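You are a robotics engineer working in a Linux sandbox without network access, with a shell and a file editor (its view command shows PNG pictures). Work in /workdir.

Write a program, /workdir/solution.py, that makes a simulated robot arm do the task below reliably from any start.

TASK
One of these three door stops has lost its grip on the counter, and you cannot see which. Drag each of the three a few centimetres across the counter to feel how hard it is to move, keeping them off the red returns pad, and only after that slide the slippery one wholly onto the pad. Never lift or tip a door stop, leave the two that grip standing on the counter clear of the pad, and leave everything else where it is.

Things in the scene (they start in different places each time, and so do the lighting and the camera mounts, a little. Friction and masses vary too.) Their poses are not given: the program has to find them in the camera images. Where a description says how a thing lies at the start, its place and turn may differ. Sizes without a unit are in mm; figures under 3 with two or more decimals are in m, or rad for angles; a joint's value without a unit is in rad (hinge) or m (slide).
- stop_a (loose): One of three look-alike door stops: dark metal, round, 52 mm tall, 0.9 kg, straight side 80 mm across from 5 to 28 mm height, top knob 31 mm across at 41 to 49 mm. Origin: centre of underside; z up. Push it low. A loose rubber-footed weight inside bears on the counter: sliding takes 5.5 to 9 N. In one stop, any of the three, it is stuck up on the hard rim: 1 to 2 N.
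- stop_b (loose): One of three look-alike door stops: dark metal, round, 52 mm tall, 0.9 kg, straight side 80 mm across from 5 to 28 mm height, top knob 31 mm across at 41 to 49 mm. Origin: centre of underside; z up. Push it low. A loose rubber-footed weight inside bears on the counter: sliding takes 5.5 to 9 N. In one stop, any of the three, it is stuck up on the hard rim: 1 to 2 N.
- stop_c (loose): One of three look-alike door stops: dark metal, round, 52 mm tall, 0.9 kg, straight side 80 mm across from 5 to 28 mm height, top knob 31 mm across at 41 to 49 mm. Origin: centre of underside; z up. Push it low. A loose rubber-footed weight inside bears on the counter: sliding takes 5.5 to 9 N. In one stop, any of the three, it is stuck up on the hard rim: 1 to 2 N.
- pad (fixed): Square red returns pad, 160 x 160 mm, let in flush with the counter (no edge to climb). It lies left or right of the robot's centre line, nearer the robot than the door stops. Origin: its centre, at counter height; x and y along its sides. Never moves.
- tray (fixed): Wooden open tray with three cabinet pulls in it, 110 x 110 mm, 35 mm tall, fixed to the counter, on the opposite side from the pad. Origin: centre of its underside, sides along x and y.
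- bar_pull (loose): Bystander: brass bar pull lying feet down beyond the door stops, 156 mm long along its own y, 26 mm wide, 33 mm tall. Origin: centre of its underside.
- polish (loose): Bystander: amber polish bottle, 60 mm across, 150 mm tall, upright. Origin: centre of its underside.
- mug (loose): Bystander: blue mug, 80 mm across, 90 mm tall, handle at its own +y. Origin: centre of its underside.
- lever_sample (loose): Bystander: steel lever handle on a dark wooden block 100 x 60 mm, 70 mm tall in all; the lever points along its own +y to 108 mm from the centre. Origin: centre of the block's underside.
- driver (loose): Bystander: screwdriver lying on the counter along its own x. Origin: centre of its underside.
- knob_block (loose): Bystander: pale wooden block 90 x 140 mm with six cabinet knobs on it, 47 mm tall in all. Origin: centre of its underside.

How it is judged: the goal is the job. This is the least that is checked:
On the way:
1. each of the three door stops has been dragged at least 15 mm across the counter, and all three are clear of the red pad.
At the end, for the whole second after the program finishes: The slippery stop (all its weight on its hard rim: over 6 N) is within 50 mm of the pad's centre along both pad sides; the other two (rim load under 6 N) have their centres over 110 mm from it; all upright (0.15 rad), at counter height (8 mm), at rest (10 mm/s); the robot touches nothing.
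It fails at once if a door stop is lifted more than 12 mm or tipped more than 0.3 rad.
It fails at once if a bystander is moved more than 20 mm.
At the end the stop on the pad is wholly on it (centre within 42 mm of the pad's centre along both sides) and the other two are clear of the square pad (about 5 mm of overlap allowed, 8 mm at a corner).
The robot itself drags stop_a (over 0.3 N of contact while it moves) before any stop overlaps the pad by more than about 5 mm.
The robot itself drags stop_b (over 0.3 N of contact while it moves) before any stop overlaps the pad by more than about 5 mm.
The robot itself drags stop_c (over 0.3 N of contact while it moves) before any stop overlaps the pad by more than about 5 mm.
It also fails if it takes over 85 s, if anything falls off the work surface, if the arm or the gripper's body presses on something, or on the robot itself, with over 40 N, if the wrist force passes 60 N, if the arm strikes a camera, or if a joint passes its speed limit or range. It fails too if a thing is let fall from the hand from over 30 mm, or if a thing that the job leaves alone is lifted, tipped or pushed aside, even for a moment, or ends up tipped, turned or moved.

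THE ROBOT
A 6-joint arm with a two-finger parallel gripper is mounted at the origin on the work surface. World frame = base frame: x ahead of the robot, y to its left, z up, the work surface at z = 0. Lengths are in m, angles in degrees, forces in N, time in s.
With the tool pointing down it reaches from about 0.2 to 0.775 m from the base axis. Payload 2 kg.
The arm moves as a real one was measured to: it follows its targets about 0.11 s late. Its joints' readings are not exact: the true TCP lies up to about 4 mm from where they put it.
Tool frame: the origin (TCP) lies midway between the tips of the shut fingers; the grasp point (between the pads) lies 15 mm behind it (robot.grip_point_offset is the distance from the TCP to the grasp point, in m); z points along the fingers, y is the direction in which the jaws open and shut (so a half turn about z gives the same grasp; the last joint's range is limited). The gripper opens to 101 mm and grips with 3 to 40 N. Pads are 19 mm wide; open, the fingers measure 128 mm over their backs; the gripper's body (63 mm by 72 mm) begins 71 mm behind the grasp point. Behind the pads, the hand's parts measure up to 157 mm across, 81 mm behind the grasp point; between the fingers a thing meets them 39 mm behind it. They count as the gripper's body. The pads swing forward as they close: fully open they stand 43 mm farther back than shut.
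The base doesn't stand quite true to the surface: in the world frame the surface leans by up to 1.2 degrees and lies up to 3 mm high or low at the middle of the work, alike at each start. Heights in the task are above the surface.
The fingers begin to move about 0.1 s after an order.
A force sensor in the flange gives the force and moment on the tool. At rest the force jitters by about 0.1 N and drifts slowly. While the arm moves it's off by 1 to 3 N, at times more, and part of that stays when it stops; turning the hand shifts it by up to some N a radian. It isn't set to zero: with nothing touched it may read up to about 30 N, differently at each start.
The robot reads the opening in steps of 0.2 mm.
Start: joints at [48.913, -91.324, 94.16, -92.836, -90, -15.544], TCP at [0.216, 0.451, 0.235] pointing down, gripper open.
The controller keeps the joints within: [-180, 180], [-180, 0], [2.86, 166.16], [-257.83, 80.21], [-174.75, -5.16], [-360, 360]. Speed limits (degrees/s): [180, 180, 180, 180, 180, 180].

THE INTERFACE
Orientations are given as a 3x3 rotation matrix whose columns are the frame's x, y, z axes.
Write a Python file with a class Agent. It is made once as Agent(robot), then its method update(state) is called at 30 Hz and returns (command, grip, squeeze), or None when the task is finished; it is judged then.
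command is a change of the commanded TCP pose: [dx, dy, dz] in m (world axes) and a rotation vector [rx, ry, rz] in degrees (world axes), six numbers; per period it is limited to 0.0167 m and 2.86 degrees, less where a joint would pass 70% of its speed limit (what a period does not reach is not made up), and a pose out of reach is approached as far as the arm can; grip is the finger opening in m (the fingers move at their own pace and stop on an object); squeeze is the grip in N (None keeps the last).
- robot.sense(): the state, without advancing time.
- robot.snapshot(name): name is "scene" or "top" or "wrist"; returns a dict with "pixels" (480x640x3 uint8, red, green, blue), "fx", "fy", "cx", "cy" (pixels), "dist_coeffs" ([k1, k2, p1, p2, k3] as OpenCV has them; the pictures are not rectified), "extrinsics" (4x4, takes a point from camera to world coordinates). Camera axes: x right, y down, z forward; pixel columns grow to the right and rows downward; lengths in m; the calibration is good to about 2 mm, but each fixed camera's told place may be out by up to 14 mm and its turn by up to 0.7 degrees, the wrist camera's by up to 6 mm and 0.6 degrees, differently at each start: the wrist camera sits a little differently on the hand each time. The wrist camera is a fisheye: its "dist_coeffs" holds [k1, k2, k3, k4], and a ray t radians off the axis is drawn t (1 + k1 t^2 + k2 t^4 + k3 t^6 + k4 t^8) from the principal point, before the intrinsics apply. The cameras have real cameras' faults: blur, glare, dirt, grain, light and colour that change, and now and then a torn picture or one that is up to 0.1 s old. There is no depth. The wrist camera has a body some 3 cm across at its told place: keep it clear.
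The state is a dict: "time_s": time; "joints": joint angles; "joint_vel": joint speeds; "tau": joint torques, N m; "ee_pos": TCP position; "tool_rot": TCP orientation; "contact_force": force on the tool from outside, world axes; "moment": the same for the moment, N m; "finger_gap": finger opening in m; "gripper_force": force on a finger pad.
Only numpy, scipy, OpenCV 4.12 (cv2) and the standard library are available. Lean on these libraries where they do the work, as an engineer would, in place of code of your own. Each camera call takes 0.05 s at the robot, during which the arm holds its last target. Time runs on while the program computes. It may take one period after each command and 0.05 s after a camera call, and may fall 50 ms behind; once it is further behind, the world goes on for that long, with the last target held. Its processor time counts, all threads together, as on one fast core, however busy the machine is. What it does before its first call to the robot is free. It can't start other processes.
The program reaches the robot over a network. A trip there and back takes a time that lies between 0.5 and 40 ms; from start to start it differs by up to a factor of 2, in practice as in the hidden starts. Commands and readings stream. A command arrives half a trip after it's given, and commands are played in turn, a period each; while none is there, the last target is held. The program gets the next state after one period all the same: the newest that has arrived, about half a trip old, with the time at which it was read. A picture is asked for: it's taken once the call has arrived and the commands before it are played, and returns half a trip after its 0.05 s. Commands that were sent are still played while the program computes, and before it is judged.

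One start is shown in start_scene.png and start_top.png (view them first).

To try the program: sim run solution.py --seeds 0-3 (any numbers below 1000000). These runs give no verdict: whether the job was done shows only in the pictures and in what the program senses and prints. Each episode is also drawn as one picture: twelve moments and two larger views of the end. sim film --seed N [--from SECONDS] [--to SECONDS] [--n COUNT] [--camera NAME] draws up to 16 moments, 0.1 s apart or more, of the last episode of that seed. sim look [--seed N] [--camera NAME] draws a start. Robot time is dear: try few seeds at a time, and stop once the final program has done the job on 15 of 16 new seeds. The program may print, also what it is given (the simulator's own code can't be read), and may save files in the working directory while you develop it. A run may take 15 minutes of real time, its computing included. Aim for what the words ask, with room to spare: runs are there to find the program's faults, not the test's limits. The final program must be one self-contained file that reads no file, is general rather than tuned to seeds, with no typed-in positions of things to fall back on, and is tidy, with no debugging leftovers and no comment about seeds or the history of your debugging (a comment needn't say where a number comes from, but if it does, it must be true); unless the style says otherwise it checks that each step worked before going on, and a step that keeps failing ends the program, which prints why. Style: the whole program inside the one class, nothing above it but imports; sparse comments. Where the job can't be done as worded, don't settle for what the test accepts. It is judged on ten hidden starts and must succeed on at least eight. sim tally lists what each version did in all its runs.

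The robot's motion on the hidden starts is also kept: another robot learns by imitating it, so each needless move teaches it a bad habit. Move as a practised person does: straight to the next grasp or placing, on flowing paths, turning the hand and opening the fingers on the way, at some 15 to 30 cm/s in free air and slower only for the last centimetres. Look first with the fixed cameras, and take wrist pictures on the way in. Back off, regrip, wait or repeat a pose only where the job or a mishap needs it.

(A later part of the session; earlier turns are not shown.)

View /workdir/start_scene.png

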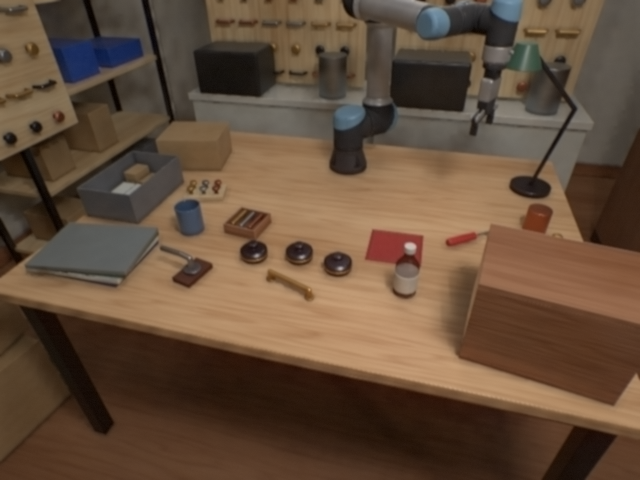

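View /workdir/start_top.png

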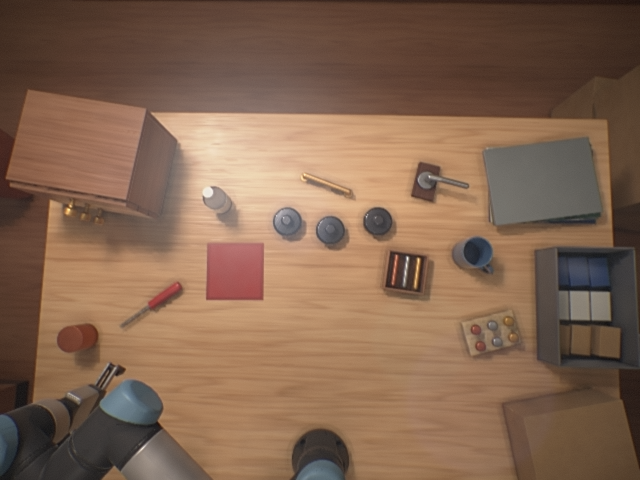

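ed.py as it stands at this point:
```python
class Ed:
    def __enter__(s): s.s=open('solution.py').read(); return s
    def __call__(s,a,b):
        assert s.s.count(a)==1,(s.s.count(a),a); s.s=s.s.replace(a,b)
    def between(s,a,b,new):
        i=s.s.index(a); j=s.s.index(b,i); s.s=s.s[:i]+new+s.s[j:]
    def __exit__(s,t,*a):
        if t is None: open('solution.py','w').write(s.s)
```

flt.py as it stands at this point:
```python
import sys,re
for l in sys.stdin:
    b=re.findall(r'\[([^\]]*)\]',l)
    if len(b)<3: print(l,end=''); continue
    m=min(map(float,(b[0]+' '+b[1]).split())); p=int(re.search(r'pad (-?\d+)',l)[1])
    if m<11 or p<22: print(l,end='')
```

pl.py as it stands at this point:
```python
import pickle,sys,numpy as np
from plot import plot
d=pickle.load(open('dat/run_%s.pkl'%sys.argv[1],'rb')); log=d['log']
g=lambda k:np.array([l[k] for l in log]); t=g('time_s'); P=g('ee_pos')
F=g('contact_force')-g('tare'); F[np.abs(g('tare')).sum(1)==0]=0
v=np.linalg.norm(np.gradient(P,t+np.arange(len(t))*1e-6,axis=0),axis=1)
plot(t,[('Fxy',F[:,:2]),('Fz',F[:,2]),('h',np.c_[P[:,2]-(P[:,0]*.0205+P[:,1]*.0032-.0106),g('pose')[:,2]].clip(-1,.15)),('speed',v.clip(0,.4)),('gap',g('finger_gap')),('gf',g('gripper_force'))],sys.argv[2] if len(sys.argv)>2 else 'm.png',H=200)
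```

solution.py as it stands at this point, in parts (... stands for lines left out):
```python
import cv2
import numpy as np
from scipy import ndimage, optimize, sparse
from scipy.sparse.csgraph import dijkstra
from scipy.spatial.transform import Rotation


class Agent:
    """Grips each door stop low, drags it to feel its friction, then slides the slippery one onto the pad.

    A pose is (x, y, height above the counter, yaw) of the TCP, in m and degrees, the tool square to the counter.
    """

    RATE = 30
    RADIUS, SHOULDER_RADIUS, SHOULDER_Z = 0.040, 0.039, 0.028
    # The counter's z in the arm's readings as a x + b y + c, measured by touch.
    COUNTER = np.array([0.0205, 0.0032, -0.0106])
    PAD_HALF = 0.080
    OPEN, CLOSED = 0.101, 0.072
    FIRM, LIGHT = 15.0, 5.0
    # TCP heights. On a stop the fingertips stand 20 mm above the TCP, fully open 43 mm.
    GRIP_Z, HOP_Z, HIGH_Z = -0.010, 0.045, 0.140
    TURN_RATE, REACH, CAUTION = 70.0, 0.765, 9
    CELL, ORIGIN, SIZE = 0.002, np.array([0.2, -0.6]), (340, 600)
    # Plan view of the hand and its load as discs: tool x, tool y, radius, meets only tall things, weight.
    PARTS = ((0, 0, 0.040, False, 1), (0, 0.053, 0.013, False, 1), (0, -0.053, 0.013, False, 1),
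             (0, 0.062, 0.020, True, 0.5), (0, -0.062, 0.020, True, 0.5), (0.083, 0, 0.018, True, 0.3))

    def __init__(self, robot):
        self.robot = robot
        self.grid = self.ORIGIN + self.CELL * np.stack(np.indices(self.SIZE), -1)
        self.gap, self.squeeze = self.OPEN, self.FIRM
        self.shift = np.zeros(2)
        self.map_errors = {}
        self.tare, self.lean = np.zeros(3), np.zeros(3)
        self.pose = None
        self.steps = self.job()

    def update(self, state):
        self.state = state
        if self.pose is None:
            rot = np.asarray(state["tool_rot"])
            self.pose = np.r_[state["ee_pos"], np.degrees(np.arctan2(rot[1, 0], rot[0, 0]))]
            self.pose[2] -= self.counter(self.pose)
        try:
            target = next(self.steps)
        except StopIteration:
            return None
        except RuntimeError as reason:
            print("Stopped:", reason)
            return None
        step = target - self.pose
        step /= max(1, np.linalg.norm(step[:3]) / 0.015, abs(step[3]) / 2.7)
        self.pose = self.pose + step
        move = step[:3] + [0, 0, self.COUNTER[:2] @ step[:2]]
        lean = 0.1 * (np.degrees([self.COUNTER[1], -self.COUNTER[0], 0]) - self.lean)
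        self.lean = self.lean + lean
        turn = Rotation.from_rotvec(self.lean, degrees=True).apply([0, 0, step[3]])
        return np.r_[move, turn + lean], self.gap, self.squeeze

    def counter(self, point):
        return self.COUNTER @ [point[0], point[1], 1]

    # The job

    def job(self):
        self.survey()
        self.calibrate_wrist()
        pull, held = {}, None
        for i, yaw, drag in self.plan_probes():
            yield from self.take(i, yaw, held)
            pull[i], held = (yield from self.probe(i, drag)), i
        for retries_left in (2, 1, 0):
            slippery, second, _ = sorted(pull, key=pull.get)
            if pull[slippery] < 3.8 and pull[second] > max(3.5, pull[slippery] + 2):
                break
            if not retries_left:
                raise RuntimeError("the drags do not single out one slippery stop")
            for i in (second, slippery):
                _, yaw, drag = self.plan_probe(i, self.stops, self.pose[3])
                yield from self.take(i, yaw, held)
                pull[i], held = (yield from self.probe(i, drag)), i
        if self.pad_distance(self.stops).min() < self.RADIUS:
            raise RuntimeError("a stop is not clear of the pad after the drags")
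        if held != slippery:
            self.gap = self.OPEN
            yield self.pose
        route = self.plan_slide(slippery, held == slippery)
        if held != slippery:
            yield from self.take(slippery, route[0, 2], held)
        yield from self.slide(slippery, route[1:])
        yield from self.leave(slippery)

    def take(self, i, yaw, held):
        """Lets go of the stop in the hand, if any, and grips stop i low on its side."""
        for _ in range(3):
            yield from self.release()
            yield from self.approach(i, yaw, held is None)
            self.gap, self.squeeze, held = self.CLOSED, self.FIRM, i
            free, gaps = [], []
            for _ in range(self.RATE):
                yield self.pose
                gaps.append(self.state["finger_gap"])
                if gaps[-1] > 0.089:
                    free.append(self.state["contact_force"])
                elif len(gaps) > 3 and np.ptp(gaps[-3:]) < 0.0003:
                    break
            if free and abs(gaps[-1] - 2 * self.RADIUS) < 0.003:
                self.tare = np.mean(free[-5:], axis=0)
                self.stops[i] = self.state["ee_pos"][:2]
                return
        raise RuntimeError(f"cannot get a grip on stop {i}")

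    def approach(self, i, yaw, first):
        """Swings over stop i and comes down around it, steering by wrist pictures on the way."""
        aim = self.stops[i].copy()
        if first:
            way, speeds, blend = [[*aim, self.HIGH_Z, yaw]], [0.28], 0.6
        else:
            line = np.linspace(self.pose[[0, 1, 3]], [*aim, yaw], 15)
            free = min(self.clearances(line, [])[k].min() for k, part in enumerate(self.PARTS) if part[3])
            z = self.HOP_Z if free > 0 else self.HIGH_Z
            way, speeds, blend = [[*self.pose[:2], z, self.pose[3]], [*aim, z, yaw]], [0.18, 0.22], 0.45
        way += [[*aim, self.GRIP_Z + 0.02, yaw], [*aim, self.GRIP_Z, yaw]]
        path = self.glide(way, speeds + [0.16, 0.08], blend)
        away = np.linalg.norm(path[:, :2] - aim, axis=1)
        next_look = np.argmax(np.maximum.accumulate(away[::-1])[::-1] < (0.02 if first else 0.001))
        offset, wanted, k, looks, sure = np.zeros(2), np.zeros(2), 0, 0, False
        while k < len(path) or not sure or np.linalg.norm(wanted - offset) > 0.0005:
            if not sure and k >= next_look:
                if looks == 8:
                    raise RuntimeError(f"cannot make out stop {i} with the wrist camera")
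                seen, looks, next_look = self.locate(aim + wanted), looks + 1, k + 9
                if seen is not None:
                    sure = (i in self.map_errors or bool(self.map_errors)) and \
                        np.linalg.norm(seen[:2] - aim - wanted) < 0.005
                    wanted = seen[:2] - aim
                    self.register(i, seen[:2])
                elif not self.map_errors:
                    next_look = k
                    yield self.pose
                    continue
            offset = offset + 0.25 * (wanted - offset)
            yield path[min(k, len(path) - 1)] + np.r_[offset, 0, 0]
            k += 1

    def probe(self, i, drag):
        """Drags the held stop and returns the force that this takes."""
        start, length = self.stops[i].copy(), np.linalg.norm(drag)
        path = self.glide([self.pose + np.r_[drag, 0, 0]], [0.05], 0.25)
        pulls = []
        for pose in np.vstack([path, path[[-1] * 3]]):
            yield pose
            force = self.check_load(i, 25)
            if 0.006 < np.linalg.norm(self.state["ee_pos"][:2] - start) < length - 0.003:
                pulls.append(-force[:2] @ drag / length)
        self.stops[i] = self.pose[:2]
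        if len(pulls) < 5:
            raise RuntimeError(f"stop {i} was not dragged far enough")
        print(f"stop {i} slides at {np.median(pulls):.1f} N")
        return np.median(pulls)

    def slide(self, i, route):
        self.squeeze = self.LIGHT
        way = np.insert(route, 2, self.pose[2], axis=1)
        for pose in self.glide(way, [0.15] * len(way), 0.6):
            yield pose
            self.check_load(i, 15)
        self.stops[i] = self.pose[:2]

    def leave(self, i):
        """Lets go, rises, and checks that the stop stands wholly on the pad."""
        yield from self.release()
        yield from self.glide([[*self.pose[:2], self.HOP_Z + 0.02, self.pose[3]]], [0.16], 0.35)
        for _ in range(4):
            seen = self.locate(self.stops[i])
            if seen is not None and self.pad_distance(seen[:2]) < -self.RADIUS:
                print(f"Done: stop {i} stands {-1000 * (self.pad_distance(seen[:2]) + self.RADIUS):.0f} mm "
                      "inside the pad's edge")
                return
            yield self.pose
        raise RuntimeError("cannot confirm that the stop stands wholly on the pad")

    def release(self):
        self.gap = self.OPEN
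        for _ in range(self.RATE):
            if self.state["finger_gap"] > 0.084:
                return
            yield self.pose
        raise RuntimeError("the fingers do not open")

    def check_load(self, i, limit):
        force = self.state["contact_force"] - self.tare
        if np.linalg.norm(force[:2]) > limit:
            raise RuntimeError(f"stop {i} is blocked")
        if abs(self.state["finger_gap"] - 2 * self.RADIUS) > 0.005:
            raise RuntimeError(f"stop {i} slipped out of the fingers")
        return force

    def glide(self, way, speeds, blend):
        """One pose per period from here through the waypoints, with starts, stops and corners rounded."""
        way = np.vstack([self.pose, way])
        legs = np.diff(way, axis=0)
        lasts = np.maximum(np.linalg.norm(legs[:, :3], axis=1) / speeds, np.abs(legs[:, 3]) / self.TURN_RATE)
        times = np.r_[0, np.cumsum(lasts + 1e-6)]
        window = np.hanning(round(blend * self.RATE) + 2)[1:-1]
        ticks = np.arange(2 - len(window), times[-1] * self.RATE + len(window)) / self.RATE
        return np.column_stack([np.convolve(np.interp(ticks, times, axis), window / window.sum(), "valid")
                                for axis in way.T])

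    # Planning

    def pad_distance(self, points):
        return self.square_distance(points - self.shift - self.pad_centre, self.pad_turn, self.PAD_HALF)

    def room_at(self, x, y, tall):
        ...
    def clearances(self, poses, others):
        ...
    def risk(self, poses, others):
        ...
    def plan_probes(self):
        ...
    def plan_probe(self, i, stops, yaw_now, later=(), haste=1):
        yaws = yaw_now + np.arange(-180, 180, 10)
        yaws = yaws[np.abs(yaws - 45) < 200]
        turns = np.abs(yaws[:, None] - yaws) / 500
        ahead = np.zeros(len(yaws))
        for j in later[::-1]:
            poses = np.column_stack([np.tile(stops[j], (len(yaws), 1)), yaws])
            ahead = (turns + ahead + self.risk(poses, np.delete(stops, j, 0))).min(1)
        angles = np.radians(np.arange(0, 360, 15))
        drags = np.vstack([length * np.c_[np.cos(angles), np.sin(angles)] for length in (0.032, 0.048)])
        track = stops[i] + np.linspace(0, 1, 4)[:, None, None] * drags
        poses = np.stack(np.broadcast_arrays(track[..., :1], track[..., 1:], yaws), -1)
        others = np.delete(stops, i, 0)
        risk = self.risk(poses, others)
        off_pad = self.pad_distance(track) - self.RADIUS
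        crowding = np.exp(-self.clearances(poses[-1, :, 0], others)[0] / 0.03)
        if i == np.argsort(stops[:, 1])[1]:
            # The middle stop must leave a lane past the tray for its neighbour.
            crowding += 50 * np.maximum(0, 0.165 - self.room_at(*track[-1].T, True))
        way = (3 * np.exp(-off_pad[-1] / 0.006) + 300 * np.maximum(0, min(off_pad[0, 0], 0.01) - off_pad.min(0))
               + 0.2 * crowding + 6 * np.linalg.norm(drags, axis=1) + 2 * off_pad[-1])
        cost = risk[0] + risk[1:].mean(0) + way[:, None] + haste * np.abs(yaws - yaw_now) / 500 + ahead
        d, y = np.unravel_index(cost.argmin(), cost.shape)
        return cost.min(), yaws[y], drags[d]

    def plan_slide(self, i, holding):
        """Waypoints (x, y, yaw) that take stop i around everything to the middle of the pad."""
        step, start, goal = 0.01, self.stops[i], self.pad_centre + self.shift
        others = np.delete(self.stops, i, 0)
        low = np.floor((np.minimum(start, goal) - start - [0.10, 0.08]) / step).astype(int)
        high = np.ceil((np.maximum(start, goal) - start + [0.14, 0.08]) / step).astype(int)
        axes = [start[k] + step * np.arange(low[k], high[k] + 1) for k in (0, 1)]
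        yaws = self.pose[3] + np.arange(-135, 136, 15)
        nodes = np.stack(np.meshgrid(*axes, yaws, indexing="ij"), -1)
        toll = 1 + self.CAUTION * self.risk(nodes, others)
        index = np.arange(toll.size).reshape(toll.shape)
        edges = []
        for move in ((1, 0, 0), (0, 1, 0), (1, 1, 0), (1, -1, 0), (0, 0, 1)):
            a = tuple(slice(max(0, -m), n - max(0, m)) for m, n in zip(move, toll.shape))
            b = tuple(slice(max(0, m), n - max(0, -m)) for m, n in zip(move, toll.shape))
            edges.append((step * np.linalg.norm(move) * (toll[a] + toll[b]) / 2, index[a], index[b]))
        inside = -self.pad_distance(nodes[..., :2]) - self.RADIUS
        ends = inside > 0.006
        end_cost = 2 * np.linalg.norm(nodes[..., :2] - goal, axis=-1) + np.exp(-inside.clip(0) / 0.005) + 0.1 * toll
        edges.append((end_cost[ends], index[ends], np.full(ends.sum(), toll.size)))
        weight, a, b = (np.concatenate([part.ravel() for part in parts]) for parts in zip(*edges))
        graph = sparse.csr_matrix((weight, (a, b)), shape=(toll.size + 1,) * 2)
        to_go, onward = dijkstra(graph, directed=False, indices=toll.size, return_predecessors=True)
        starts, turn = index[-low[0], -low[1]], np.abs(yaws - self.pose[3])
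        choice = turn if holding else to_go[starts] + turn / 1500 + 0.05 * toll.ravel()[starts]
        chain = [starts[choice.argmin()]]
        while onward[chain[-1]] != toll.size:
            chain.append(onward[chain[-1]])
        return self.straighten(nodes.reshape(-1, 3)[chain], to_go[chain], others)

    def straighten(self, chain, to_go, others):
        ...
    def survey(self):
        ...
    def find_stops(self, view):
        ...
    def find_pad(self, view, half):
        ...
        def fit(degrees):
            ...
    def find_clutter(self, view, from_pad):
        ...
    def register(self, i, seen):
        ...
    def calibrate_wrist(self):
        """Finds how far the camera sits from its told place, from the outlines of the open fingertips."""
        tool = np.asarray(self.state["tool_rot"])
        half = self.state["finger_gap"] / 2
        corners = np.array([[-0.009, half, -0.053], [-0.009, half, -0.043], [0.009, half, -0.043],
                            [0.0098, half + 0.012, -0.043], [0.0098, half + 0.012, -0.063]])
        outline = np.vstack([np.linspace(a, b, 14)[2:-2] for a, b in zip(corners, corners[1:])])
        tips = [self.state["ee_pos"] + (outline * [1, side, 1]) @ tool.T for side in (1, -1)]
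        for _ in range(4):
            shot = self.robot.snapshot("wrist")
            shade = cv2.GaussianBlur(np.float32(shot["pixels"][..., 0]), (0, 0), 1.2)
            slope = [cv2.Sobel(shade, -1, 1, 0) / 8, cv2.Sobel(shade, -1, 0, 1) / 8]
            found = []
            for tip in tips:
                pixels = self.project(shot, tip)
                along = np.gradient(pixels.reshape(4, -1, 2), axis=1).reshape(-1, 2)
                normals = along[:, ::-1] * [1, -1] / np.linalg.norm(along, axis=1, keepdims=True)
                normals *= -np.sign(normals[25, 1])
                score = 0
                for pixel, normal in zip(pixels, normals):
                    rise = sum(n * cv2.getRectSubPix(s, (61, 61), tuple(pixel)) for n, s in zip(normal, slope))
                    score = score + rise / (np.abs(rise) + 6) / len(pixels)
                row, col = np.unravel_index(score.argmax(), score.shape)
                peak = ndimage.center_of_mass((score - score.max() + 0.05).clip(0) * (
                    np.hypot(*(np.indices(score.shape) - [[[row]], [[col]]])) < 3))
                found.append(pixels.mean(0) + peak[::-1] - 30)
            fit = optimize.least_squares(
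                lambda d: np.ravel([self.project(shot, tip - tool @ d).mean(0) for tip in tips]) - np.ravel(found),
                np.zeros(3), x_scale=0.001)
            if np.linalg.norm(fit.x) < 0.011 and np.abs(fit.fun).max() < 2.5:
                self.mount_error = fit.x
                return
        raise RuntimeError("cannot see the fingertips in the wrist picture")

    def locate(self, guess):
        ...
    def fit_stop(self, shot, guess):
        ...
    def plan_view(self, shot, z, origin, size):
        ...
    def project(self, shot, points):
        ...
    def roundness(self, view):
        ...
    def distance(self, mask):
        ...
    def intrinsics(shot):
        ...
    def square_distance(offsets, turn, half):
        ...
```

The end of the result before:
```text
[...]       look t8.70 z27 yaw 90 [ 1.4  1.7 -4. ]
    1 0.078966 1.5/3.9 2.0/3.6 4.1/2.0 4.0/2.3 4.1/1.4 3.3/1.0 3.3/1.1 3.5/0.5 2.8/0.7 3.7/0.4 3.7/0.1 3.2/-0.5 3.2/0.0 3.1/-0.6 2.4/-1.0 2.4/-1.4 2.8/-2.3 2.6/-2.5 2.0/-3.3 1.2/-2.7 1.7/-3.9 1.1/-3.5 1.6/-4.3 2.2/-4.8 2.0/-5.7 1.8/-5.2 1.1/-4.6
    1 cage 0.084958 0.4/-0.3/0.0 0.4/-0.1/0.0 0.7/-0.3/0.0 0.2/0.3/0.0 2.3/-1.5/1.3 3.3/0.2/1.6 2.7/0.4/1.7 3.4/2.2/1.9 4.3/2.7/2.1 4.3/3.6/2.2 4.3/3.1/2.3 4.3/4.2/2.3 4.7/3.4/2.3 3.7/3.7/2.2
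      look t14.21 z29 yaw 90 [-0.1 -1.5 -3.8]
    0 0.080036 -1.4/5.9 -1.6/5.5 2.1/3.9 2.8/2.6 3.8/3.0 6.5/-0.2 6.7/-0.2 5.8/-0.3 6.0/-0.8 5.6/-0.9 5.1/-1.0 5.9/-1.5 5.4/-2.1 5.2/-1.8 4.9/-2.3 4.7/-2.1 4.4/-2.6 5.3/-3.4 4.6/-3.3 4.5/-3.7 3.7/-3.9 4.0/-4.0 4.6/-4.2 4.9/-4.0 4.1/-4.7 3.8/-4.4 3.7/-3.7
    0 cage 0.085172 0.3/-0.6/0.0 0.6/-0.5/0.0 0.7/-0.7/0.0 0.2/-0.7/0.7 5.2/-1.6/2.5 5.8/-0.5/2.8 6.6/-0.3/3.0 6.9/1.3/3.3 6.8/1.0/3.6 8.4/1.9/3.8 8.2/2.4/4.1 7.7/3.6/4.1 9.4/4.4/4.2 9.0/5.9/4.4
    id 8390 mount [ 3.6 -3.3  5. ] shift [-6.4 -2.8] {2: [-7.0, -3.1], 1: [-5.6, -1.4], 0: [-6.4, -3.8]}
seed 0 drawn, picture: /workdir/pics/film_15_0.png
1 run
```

```bash
cd /workdir; python3 - <<'E'
from ed import Ed
with Ed() as r:
    r("Grips each door stop low, drags it to feel its friction, then slides the slippery one onto the pad.","Drags each door stop with a finger to feel its friction, then grips the slippery one and slides it onto the pad.")
    r("""    OPEN, CLOSED = 0.101, 0.072
    FIRM, LIGHT = 15.0, 5.0
""","""    OPEN, LOOSE, CLOSED, SQUEEZE = 0.101, 0.087, 0.074, 12.0
""")
    r("GRIP_Z, HOP_Z, HIGH_Z = -0.010, 0.045, 0.140","GRIP_Z, HOP_Z, HIGH_Z = -0.012, 0.040, 0.140")
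    r("        self.gap, self.squeeze = self.OPEN, self.FIRM\n","        self.gap = self.OPEN\n")
    r("self.gap, self.squeeze\n","self.gap, self.SQUEEZE\n")
    r.between("    def job(self)","    def glide(",'''    def job(self):
        self.survey()
        self.calibrate_wrist()
        pulls = np.zeros((3, 2))
        for last, yaw, drag in self.plan_probes():
            pulls[last] = yield from self.probe(last, yaw, drag)
        for retries_left in (2, 1, 0):
            slippery, second, _ = np.argsort(pulls.mean(1))
            low, high = pulls[slippery], pulls[second]
            if (high - low).min() > 0.5 and low.mean() < min(0.75 * high.mean(), 4.5):
                break
            if not retries_left:
                raise RuntimeError("the drags do not single out one slippery stop")
            for last in sorted((second, slippery), key=lambda i: i != last):
                pulls[last] = yield from self.probe(last, *self.plan_probe(last, self.stops, self.pose[3])[1:])
        if self.pad_distance(self.stops).min() < self.RADIUS:
            raise RuntimeError("a stop is not clear of the pad after the drags")
        self.gap = self.CLOSED if slippery == last else self.OPEN
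        yield self.pose
        route = self.plan_slide(slippery, slippery == last)
        yield from self.grip(slippery, route[0, 2], slippery == last)
        yield from self.slide(slippery, route[1:])
        yield from self.leave(slippery)

    def probe(self, i, yaw, drag):
        """Drags stop i with one finger, the jaws loose so as not to load it; gives the force by pad and by wrist."""
        for _ in range(2):
            yield from self.approach(i, yaw, self.LOOSE)
            length, start = np.linalg.norm(drag), self.pose[:2]
            ahead, slack = drag / length, self.LOOSE / 2 - self.RADIUS
            felt, touched = [], []
            for pose in self.glide([self.pose + np.r_[drag + slack * ahead, 0, 0]], [0.05], 0.25):
                yield pose
                force, gone = self.load(i, 25), (self.state["ee_pos"][:2] - start) @ ahead
                if self.state["gripper_force"] > 0.2:
                    touched.append(gone)
                    if gone > touched[0] + 0.008:
                        # The pad reading is the mean of both fingers. Any downward load adds friction at the rim.
                        felt.append(np.array([2 * self.state["gripper_force"], -force[:2] @ ahead]) - 0.3 * force[2])
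            if touched:
                self.stops[i] = self.pose[:2] - slack * ahead
            if len(felt) > 5 and touched[-1] - touched[0] > 0.02:
                pull = np.median(felt, axis=0)
                print(f"Stop {i} slides at {pull[0]:.1f} N by the finger pad, {pull[1]:.1f} N by the wrist")
                return pull
            _, yaw, drag = self.plan_probe(i, self.stops, self.pose[3])
        raise RuntimeError(f"cannot drag stop {i}")

    def grip(self, i, yaw, there):
        for attempt in range(3):
            if attempt or not there:
                yield from self.approach(i, yaw, self.CLOSED)
            for _ in range(self.RATE // 2):
                if self.state["gripper_force"] > 0.6 * self.SQUEEZE and self.holding():
                    return
                yield self.pose
        raise RuntimeError(f"cannot get a grip on stop {i}")

    def slide(self, i, route):
        way, rise = np.insert(route, 2, self.pose[2], axis=1), 0
        for pose in self.glide(way, [0.16] * len(way), 0.6):
            yield pose + [0, 0, rise, 0]
            # Bearing down by a newton or so keeps the stop on the counter.
            rise = np.clip(rise + 8e-6 * (self.load(i, 15)[2] - 1.5), -0.002, 0.0015)
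            if not self.holding():
                raise RuntimeError(f"stop {i} slipped out of the fingers")
        self.stops[i] = self.pose[:2]

    def leave(self, i):
        """Lets go, rises, and checks that the stop stands wholly on the pad."""
        yield from self.release()
        yield from self.glide([[*self.pose[:2], self.HOP_Z + 0.02, self.pose[3]]], [0.16], 0.35)
        for _ in range(4):
            seen = self.locate(self.stops[i])
            margin = -1 if seen is None else -self.pad_distance(seen[:2]) - self.RADIUS
            if margin > 0:
                print(f"Done: stop {i} stands {1000 * margin:.0f} mm inside the pad's edge")
                return
            yield self.pose
        raise RuntimeError("cannot confirm that the stop stands wholly on the pad")

    # Moves

    def approach(self, i, yaw, gap):
        """Swings over stop i, comes down around it steering by wrist pictures, and closes to `gap`."""
        yield from self.release()
        aim, first = self.stops[i].copy(), not self.map_errors
        if first:
            way, speeds, blend = [[*aim, self.HIGH_Z, yaw]], [0.28], 0.6
        else:
            line = np.linspace(self.pose[[0, 1, 3]], [*aim, yaw], 15)
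            free = self.clearances(line, [])[[part[3] for part in self.PARTS]].min()
            z = self.HOP_Z if free > 0 else self.HIGH_Z
            way, speeds, blend = [[*self.pose[:2], z, self.pose[3]], [*aim, z, yaw]], [0.18, 0.24], 0.45
        way += [[*aim, self.GRIP_Z + 0.015, yaw], [*aim, self.GRIP_Z, yaw]]
        path = self.glide(way, speeds + [0.18, 0.1], blend)
        away = np.linalg.norm(path[:, :2] - aim, axis=1) + np.abs(path[:, 3] - yaw) / 1000
        next_look = np.flatnonzero(away > (0.02 if first else 0.002)).max(initial=-1) + 1
        if not first:
            next_look = max(next_look, path[:, 2].argmax())
        offset, k, looks, sure = np.zeros(2), 0, 0, False
        while k < len(path) or self.gap != gap:
            if not sure and k >= next_look:
                if looks == 8:
                    raise RuntimeError(f"cannot make out stop {i} with the wrist camera")
                seen, looks, next_look = self.locate(self.stops[i]), looks + 1, k + 9
                if seen is not None:
                    sure = bool(self.map_errors) and np.linalg.norm(seen[:2] - self.stops[i]) < 0.006
                    self.register(i, seen[:2])
                elif not self.map_errors and self.pose[2] < 0.12:
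                    next_look = k
                    yield self.pose
                    continue
            lag = self.stops[i] - aim - offset
            offset = offset + 0.25 * lag
            if sure and k >= len(path) - 5 and np.linalg.norm(lag) < 0.001:
                self.gap = gap
            yield path[min(k, len(path) - 1)] + np.r_[offset, 0, 0]
            k += 1
        free = [self.state["contact_force"]]
        for _ in range(self.RATE // 2):
            yield self.pose
            if self.state["finger_gap"] < self.LOOSE + 0.004 or self.state["gripper_force"] > 0:
                self.tare = np.mean(free[-4:], axis=0)
                return
            free.append(self.state["contact_force"])
        raise RuntimeError("the fingers do not close")

    def release(self):
        self.gap, before = self.OPEN, self.state["finger_gap"]
        for _ in range(self.RATE):
            if self.state["finger_gap"] > min(before + 0.001, 0.098):
                return
            yield self.pose
        raise RuntimeError("the fingers do not open")

    def holding(self):
        return abs(self.state["finger_gap"] - 2 * self.RADIUS) < 0.004

    def load(self, i, limit):
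        force = self.state["contact_force"] - self.tare
        if np.linalg.norm(force[:2]) > limit:
            raise RuntimeError(f"stop {i} is blocked")
        return force

''')
    r.between("        angles = np.radians(np.arange(0, 360, 15))","    def plan_slide",'''        jaw_axes = np.c_[np.sin(np.radians(yaws)), -np.cos(np.radians(yaws))]
        drags = np.array([0.032, -0.032, 0.048, -0.048])[:, None, None] * jaw_axes
        track = stops[i] + np.linspace(0, 1, 4)[:, None, None, None] * drags
        poses = np.stack(np.broadcast_arrays(track[..., 0], track[..., 1], yaws), -1)
        others = np.delete(stops, i, 0)
        risk = self.risk(poses, others)
        off_pad = self.pad_distance(track) - self.RADIUS
        cost = risk[0] + risk[1:].mean(0) + haste * np.abs(yaws - yaw_now) / 500 + ahead
        cost += 6 * np.linalg.norm(drags, axis=-1) + 0.2 * np.exp(-self.clearances(poses[-1], others)[0] / 0.03)
        # Towards the pad is best, but well short of it.
        cost += 2 * off_pad[-1] + 3 * np.exp(-off_pad[-1] / 0.006)
        cost += 300 * np.maximum(0, off_pad[0].clip(None, 0.01) - off_pad.min(0))
        if i == np.argsort(stops[:, 1])[1]:
            # The middle stop must leave a lane past the tray for its neighbour.
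            cost += 10 * np.maximum(0, 0.165 - self.room_at(poses[-1, ..., 0], poses[-1, ..., 1], True))
        d, y = np.unravel_index(cost.argmin(), cost.shape)
        return cost.min(), yaws[y], drags[d, y]

''')
    r('half = self.state["finger_gap"] / 2','half = self.state["finger_gap"] / 2 + 0.0008')
    r("step, start, goal = 0.01, self.stops[i], self.pad_centre + self.shift","step, goal = 0.01, self.pad_centre + self.shift\n        start = self.pose[:2] if there else self.stops[i]")
    r("def plan_slide(self, i, holding)","def plan_slide(self, i, there)")
    r("turn if holding else","turn if there else")
E
OMP_NUM_THREADS=1 python3 t2.py "range(80)" | python3 flt.py
cat solution.py dbg_tail.py > dbg.py; sim run dbg.py --seeds 0-1 | tee o.txt;  python3 pl.py $(grep -oP 'id \K\d+' o.txt | tail -1) m2.png
```

View /workdir/m.png

View /workdir/m2.png

```text
3 probe [33.6 25.  58.8 35.9] pad 41 slide [27.7 23.8 18.4  1.6] in 32 [-95, -95, -95, (-95, -95), (-95, -95), (-95, -140)] 0.01 0.03
11 probe [30.2 29.  20.8 12. ] pad 125 slide [ 8.  13.5 20.  37.5] in 8 [124, 74, 84, (9, 99), (84, 99), (84, 99)] 0.01 0.02
17 probe [25.9 41.  34.  43.6] pad 40 slide [22.3 17.9 22.  10.4] in 34 [64, 64, 84, (84, 99), (84, 99), (84, 99)] 0.01 0.02
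21 probe [45.6 33.  27.6 44. ] pad 18 slide [30.  22.7 25.5 34. ] in 33 [64, 64, 84, (84, 84), (84, 84), (84, 84)] 0.01 0.01
25 probe [22.5 45.9 50.4 55.1] pad 20 slide [22.  19.3 50.  25.6] in 33 [64, 74, 74, (74, 74), (74, 74), (74, 74)] 0.01 0.02
46 probe [30.  17.4 47.2  7.6] pad 70 slide [23.5 18.5 30.7  7.6] in 34 [124, 124, 114, (114, 114), (114, 114), (114, 69)] 0.01 0.03
55 probe [38.3 36.2 42.   8. ] pad 116 slide [23.2 36.2 27.6 14. ] in 33 [44, 44, 44, (29, 29), (44, 44), (44, 44)] 0.00 0.02
60 probe [32.  43.7 36.8 10. ] pad 42 slide [20.5 21.  21.2 36. ] in 34 [104, 114, 114, (-20, -20), (114, 114), (114, 114)] 0.00 0.01
61 probe [36.1 32.6 22.  23.5] pad 44 slide [18.8 21.9  8.4 30.8] in 32 [114, 144, 144, (219, 264), (144, 144), (144, 144)] 0.01 0.01
62 probe [38.2 27.  19.2 50.4] pad 20 slide [30.9 19.9 38.8 52. ] in 35 [84, 84, 74, (74, 74), (74, 74), (74, 74)] 0.01 0.01
seed 0: ran (18.11 s, 0.09 s of it while the program computed)
  peaks (forces smoothed over 0.04 s; joint_speed as a share of its limit): {'wrist_N': 7.58, 'joint_speed': 0.19}
  printed:
      look t2.32 z141 yaw 64 [-6.7 -2.  -3.5]
      look t2.69 z98 yaw 64 [-0.   0.8 -1.4]
    Stop 2 slides at 5.1 N by the finger pad, 5.3 N by the wrist
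      look t6.10 z27 yaw 64 [ 1.2  1.7 -2.5]
    Stop 1 slides at 3.2 N by the finger pad, 3.4 N by the wrist
      look t9.11 z27 yaw 64 [-0.  -1.3 -1.9]
    Stop 0 slides at 5.1 N by the finger pad, 5.5 N by the wrist
      look t12.05 z24 yaw 64 [-0.5 -0.5 -2.2]
      look t16.73 z60 yaw 64 [-0.9  0.4 -2. ]
    Done: stop 1 stands 22 mm inside the pad's edge
    id 8390 mount [ 4.9 -3.4  3.2] shift [-6.1 -0.8] {2: [-6.7, -1.2], 1: [-5.4, 0.5], 0: [-6.1, -1.7]}
seed 1: ran (18.17 s, 0.08 s of it while the program computed)
  peaks (forces smoothed over 0.04 s; joint_speed as a share of its limit): {'wrist_N': 5.89, 'joint_speed': 0.2}
  printed:
      look t2.67 z141 yaw 74 [ 15.2 -18.   -0.2]
      look t3.07 z99 yaw 74 [ 0.4 -0.1  0.7]
    Stop 2 slides at 3.5 N by the finger pad, 3.5 N by the wrist
      look t6.62 z25 yaw 74 [-1.8  1.8  0.4]
    Stop 1 slides at 5.4 N by the finger pad, 5.4 N by the wrist
      look t9.67 z24 yaw 74 [-0.6 -2.2  0.4]
    Stop 0 slides at 5.9 N by the finger pad, 5.9 N by the wrist
      look t13.22 z26 yaw 74 [-1.  -1.7  0.5]
      look t16.77 z60 yaw 74 [-0.3 -0.6 -0. ]
    Done: stop 2 stands 35 mm inside the pad's edge
    id 2413 mount [4.2 2.5 1.6] shift [ 14.5 -18. ] {2: [15.6, -18.2], 1: [13.8, -16.3], 0: [14.0, -19.4]}
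seed 0 drawn, picture: /workdir/pics/film_17_0.png
seed 1 drawn, picture: /workdir/pics/film_17_1.png
2 run
```

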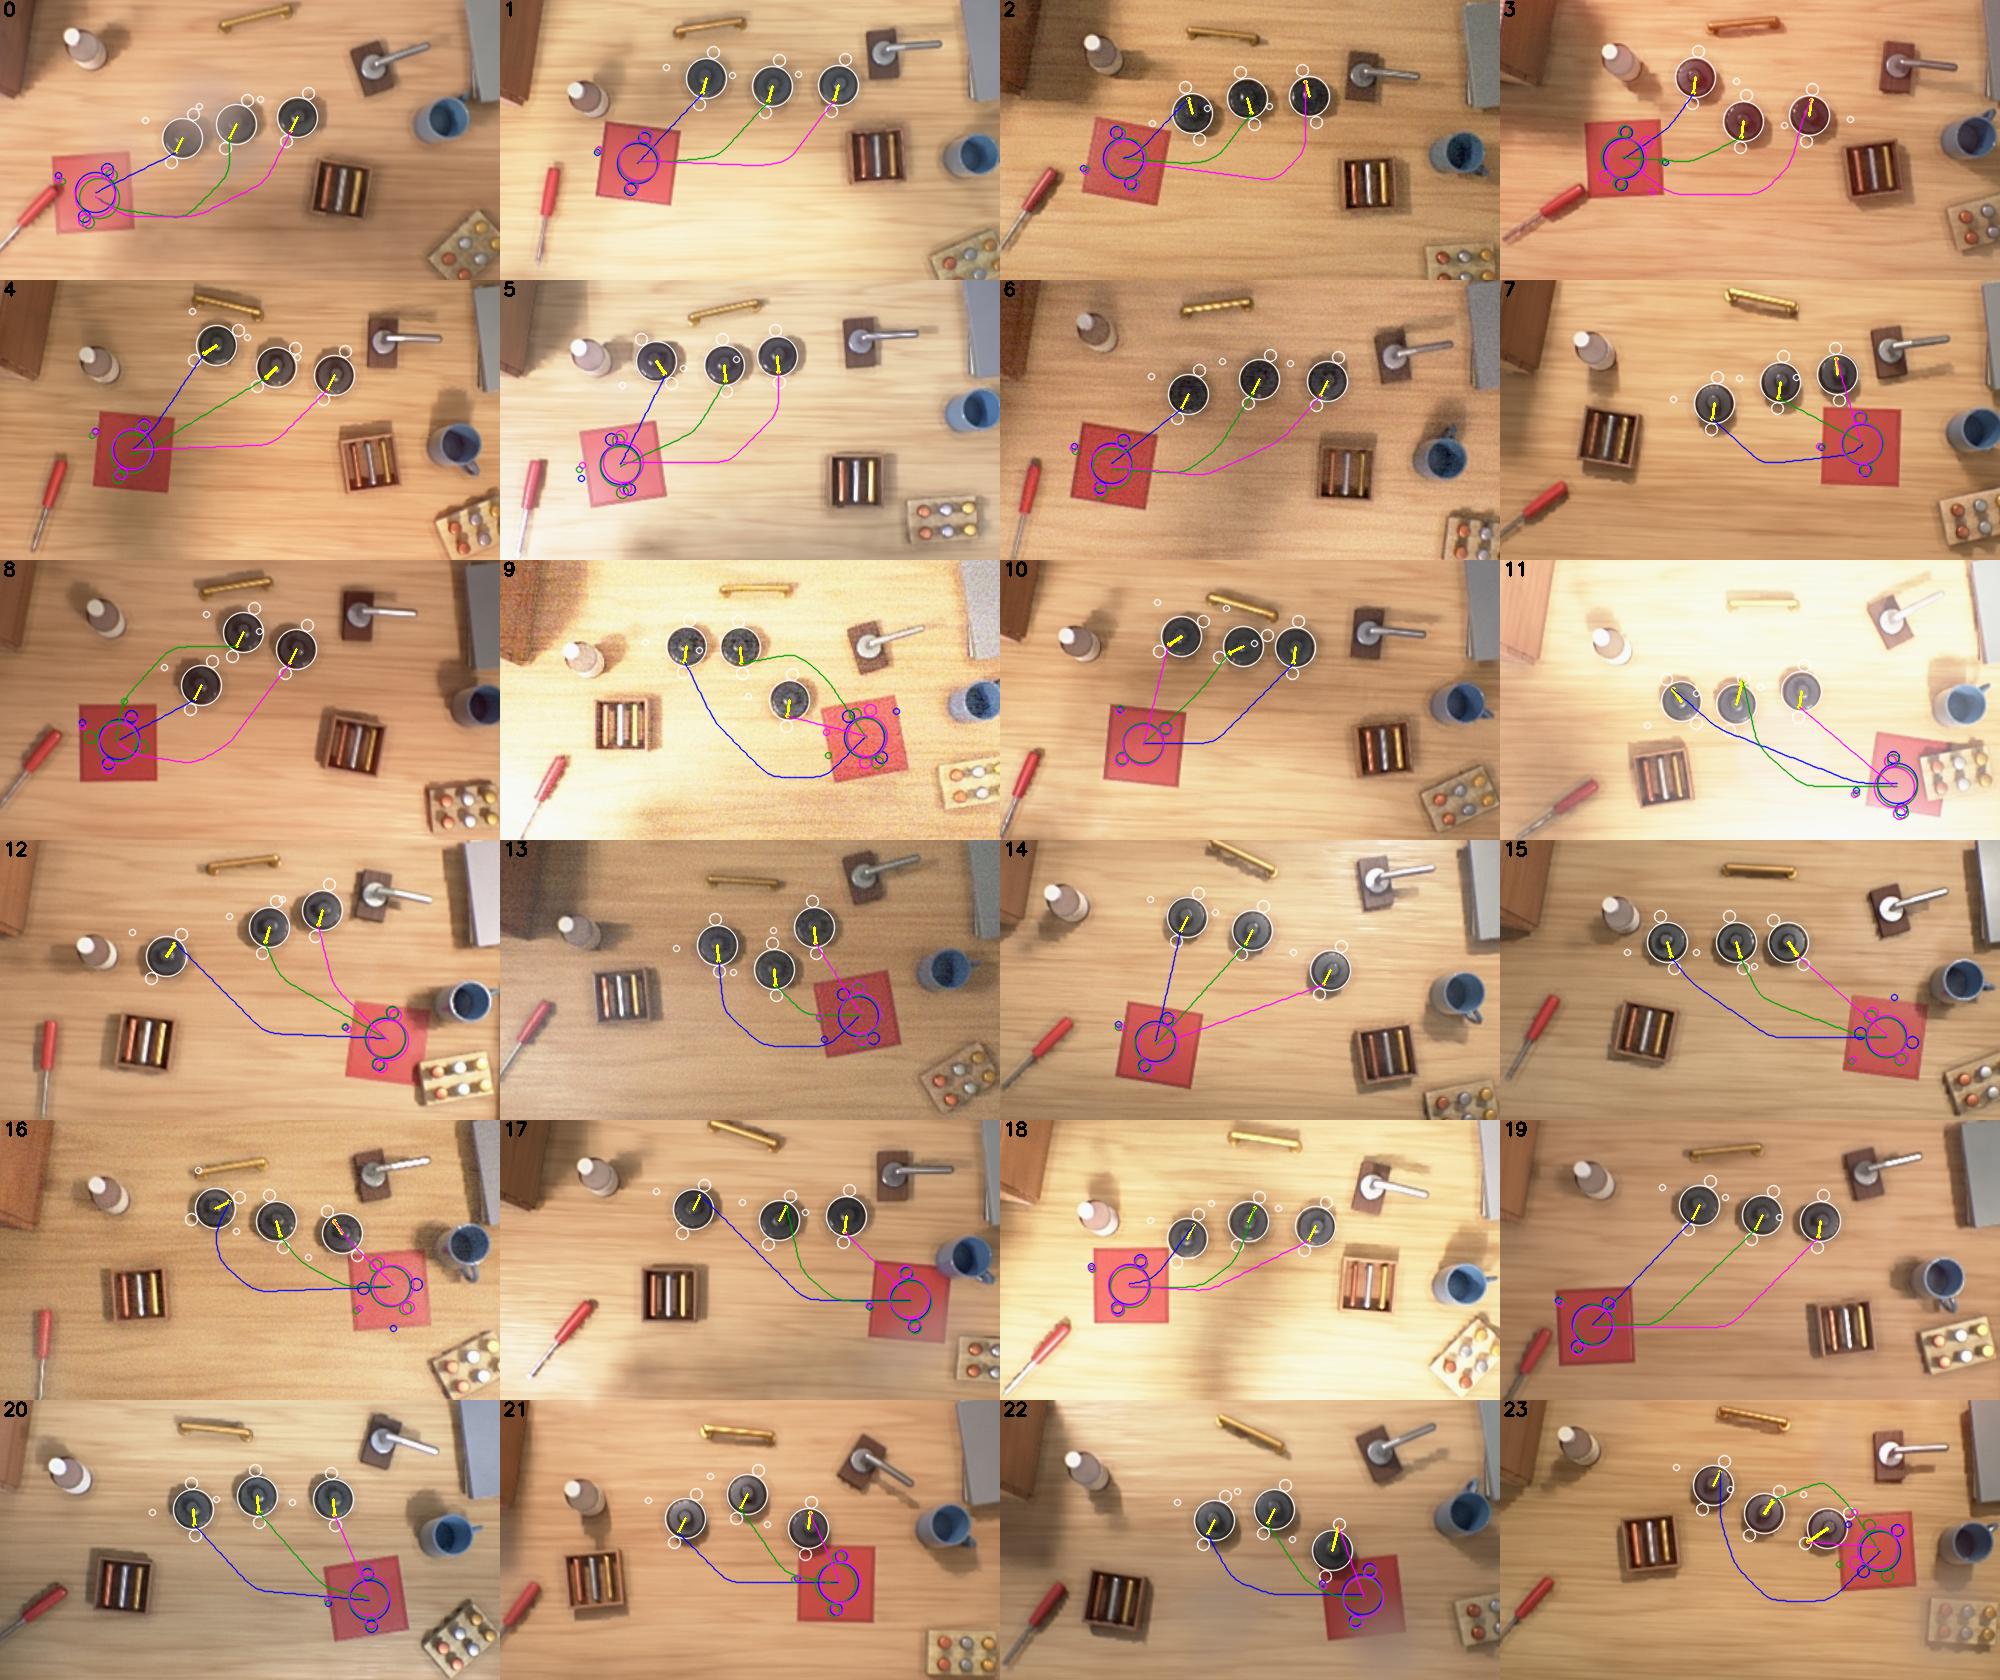

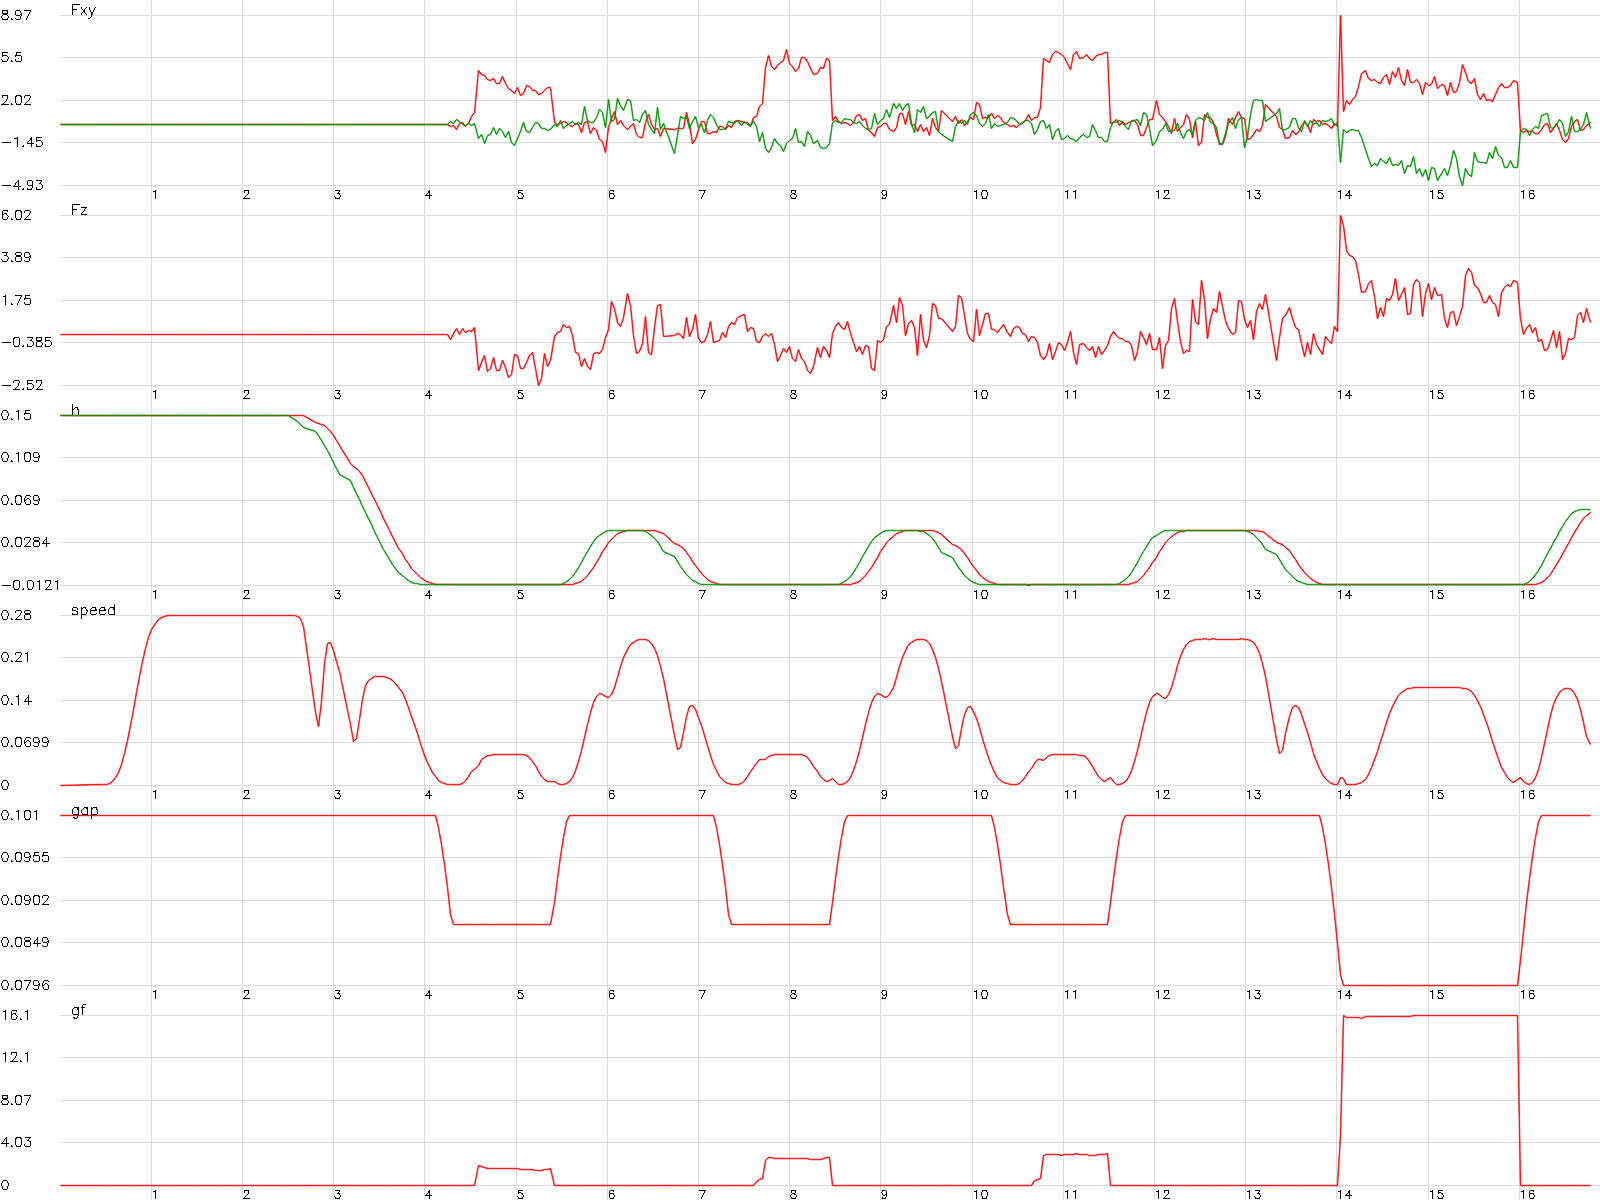

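View /workdir/pics/film_17_0.png

```bash
cd /workdir; cat > ex5_tail.py <<'E'

Base2=Agent
class Agent(Base2):
    def job(s):
        s.survey(); s.calibrate_wrist(); p=s.stops[np.argsort(s.stops[:,1])[1]]; r=[]
        yield from s.glide([[*p,.15,90]],[.3],.4)
        for yaw in (90,-90):
            yield from s.glide([[*p,.04,yaw]],[.2],.3)
            for _ in range(6): yield s.pose
            r.append(s.locate(p)[:2])
        d=(r[0]-r[1])/2*1e3; print('bias tool x %.1f y %.1f'%(d[1],d[0]))
E
cat solution.py dbg_tail.py ex5_tail.py > dbg.py; sim run dbg.py --seeds 0,6,14 | grep -E "bias|id|look"
```

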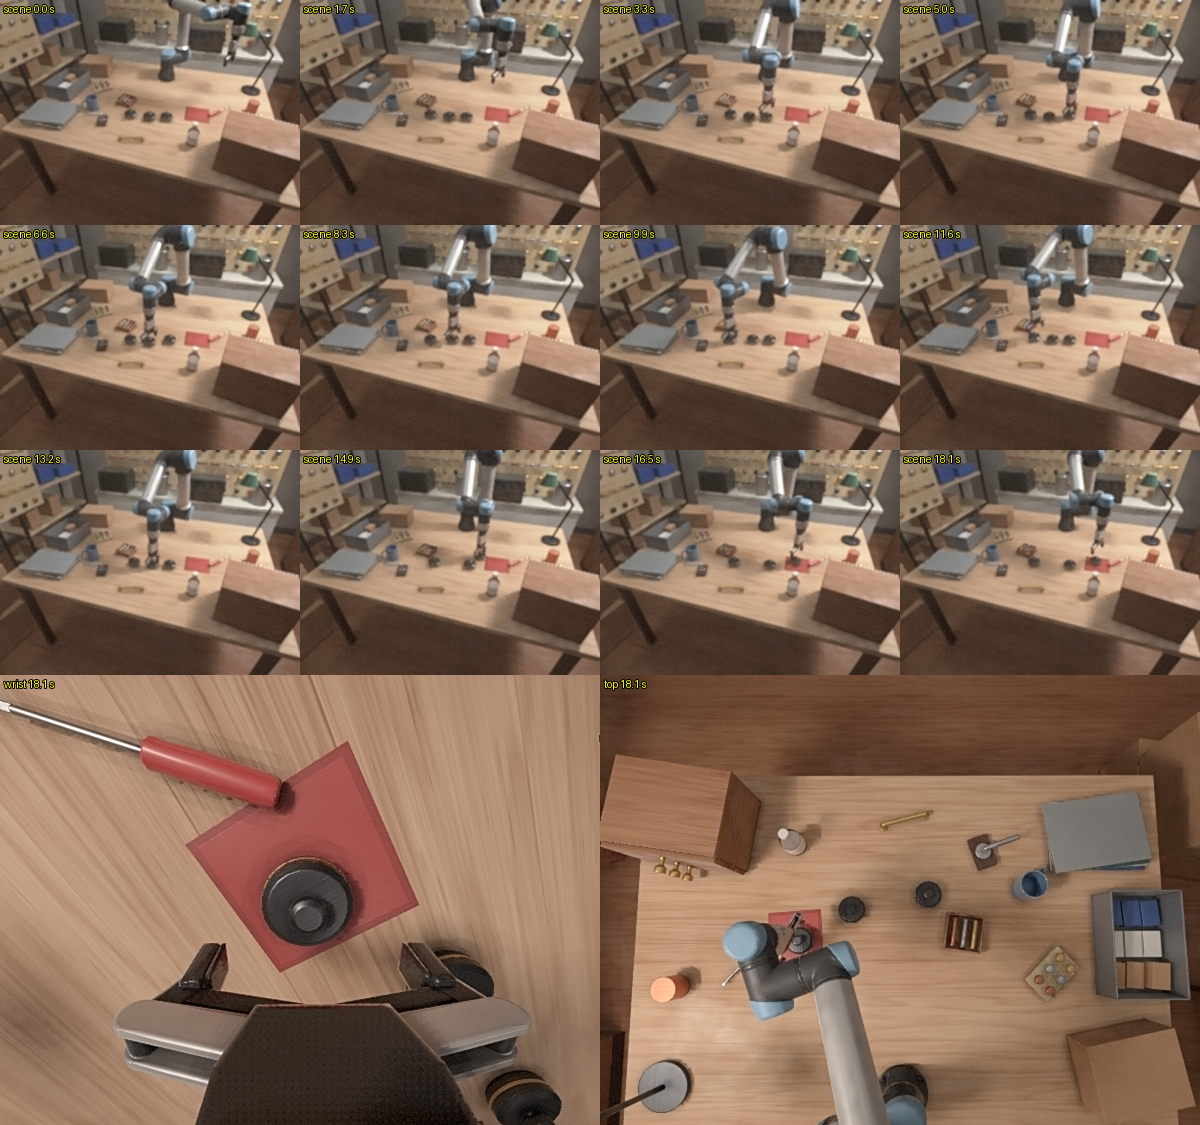

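```text
      look t3.72 z40 yaw 90 [-5.7 -0.2 -1.5]
      look t6.86 z40 yaw -90 [-4.6 -0.4 -2.4]
    bias tool x 0.1 y -0.6
    id 8390 mount [ 4.9 -3.4  3.2] shift [0. 0.] {}
      look t3.98 z40 yaw 90 [5.4 3.1 0. ]
      look t7.13 z40 yaw -90 [ 6.5  1.5 -0.1]
    bias tool x 0.8 y -0.6
    id 8443 mount [ 1.5 -3.4  4.7] shift [0. 0.] {}
      look t3.87 z40 yaw 90 [  4.6 -12.8  -0.3]
      look t7.01 z40 yaw -90 [  5.1 -15.1  -0.3]
    bias tool x 1.2 y -0.2
    id 10420 mount [ 4.4 -2.7  1.9] shift [0. 0.] {}
```

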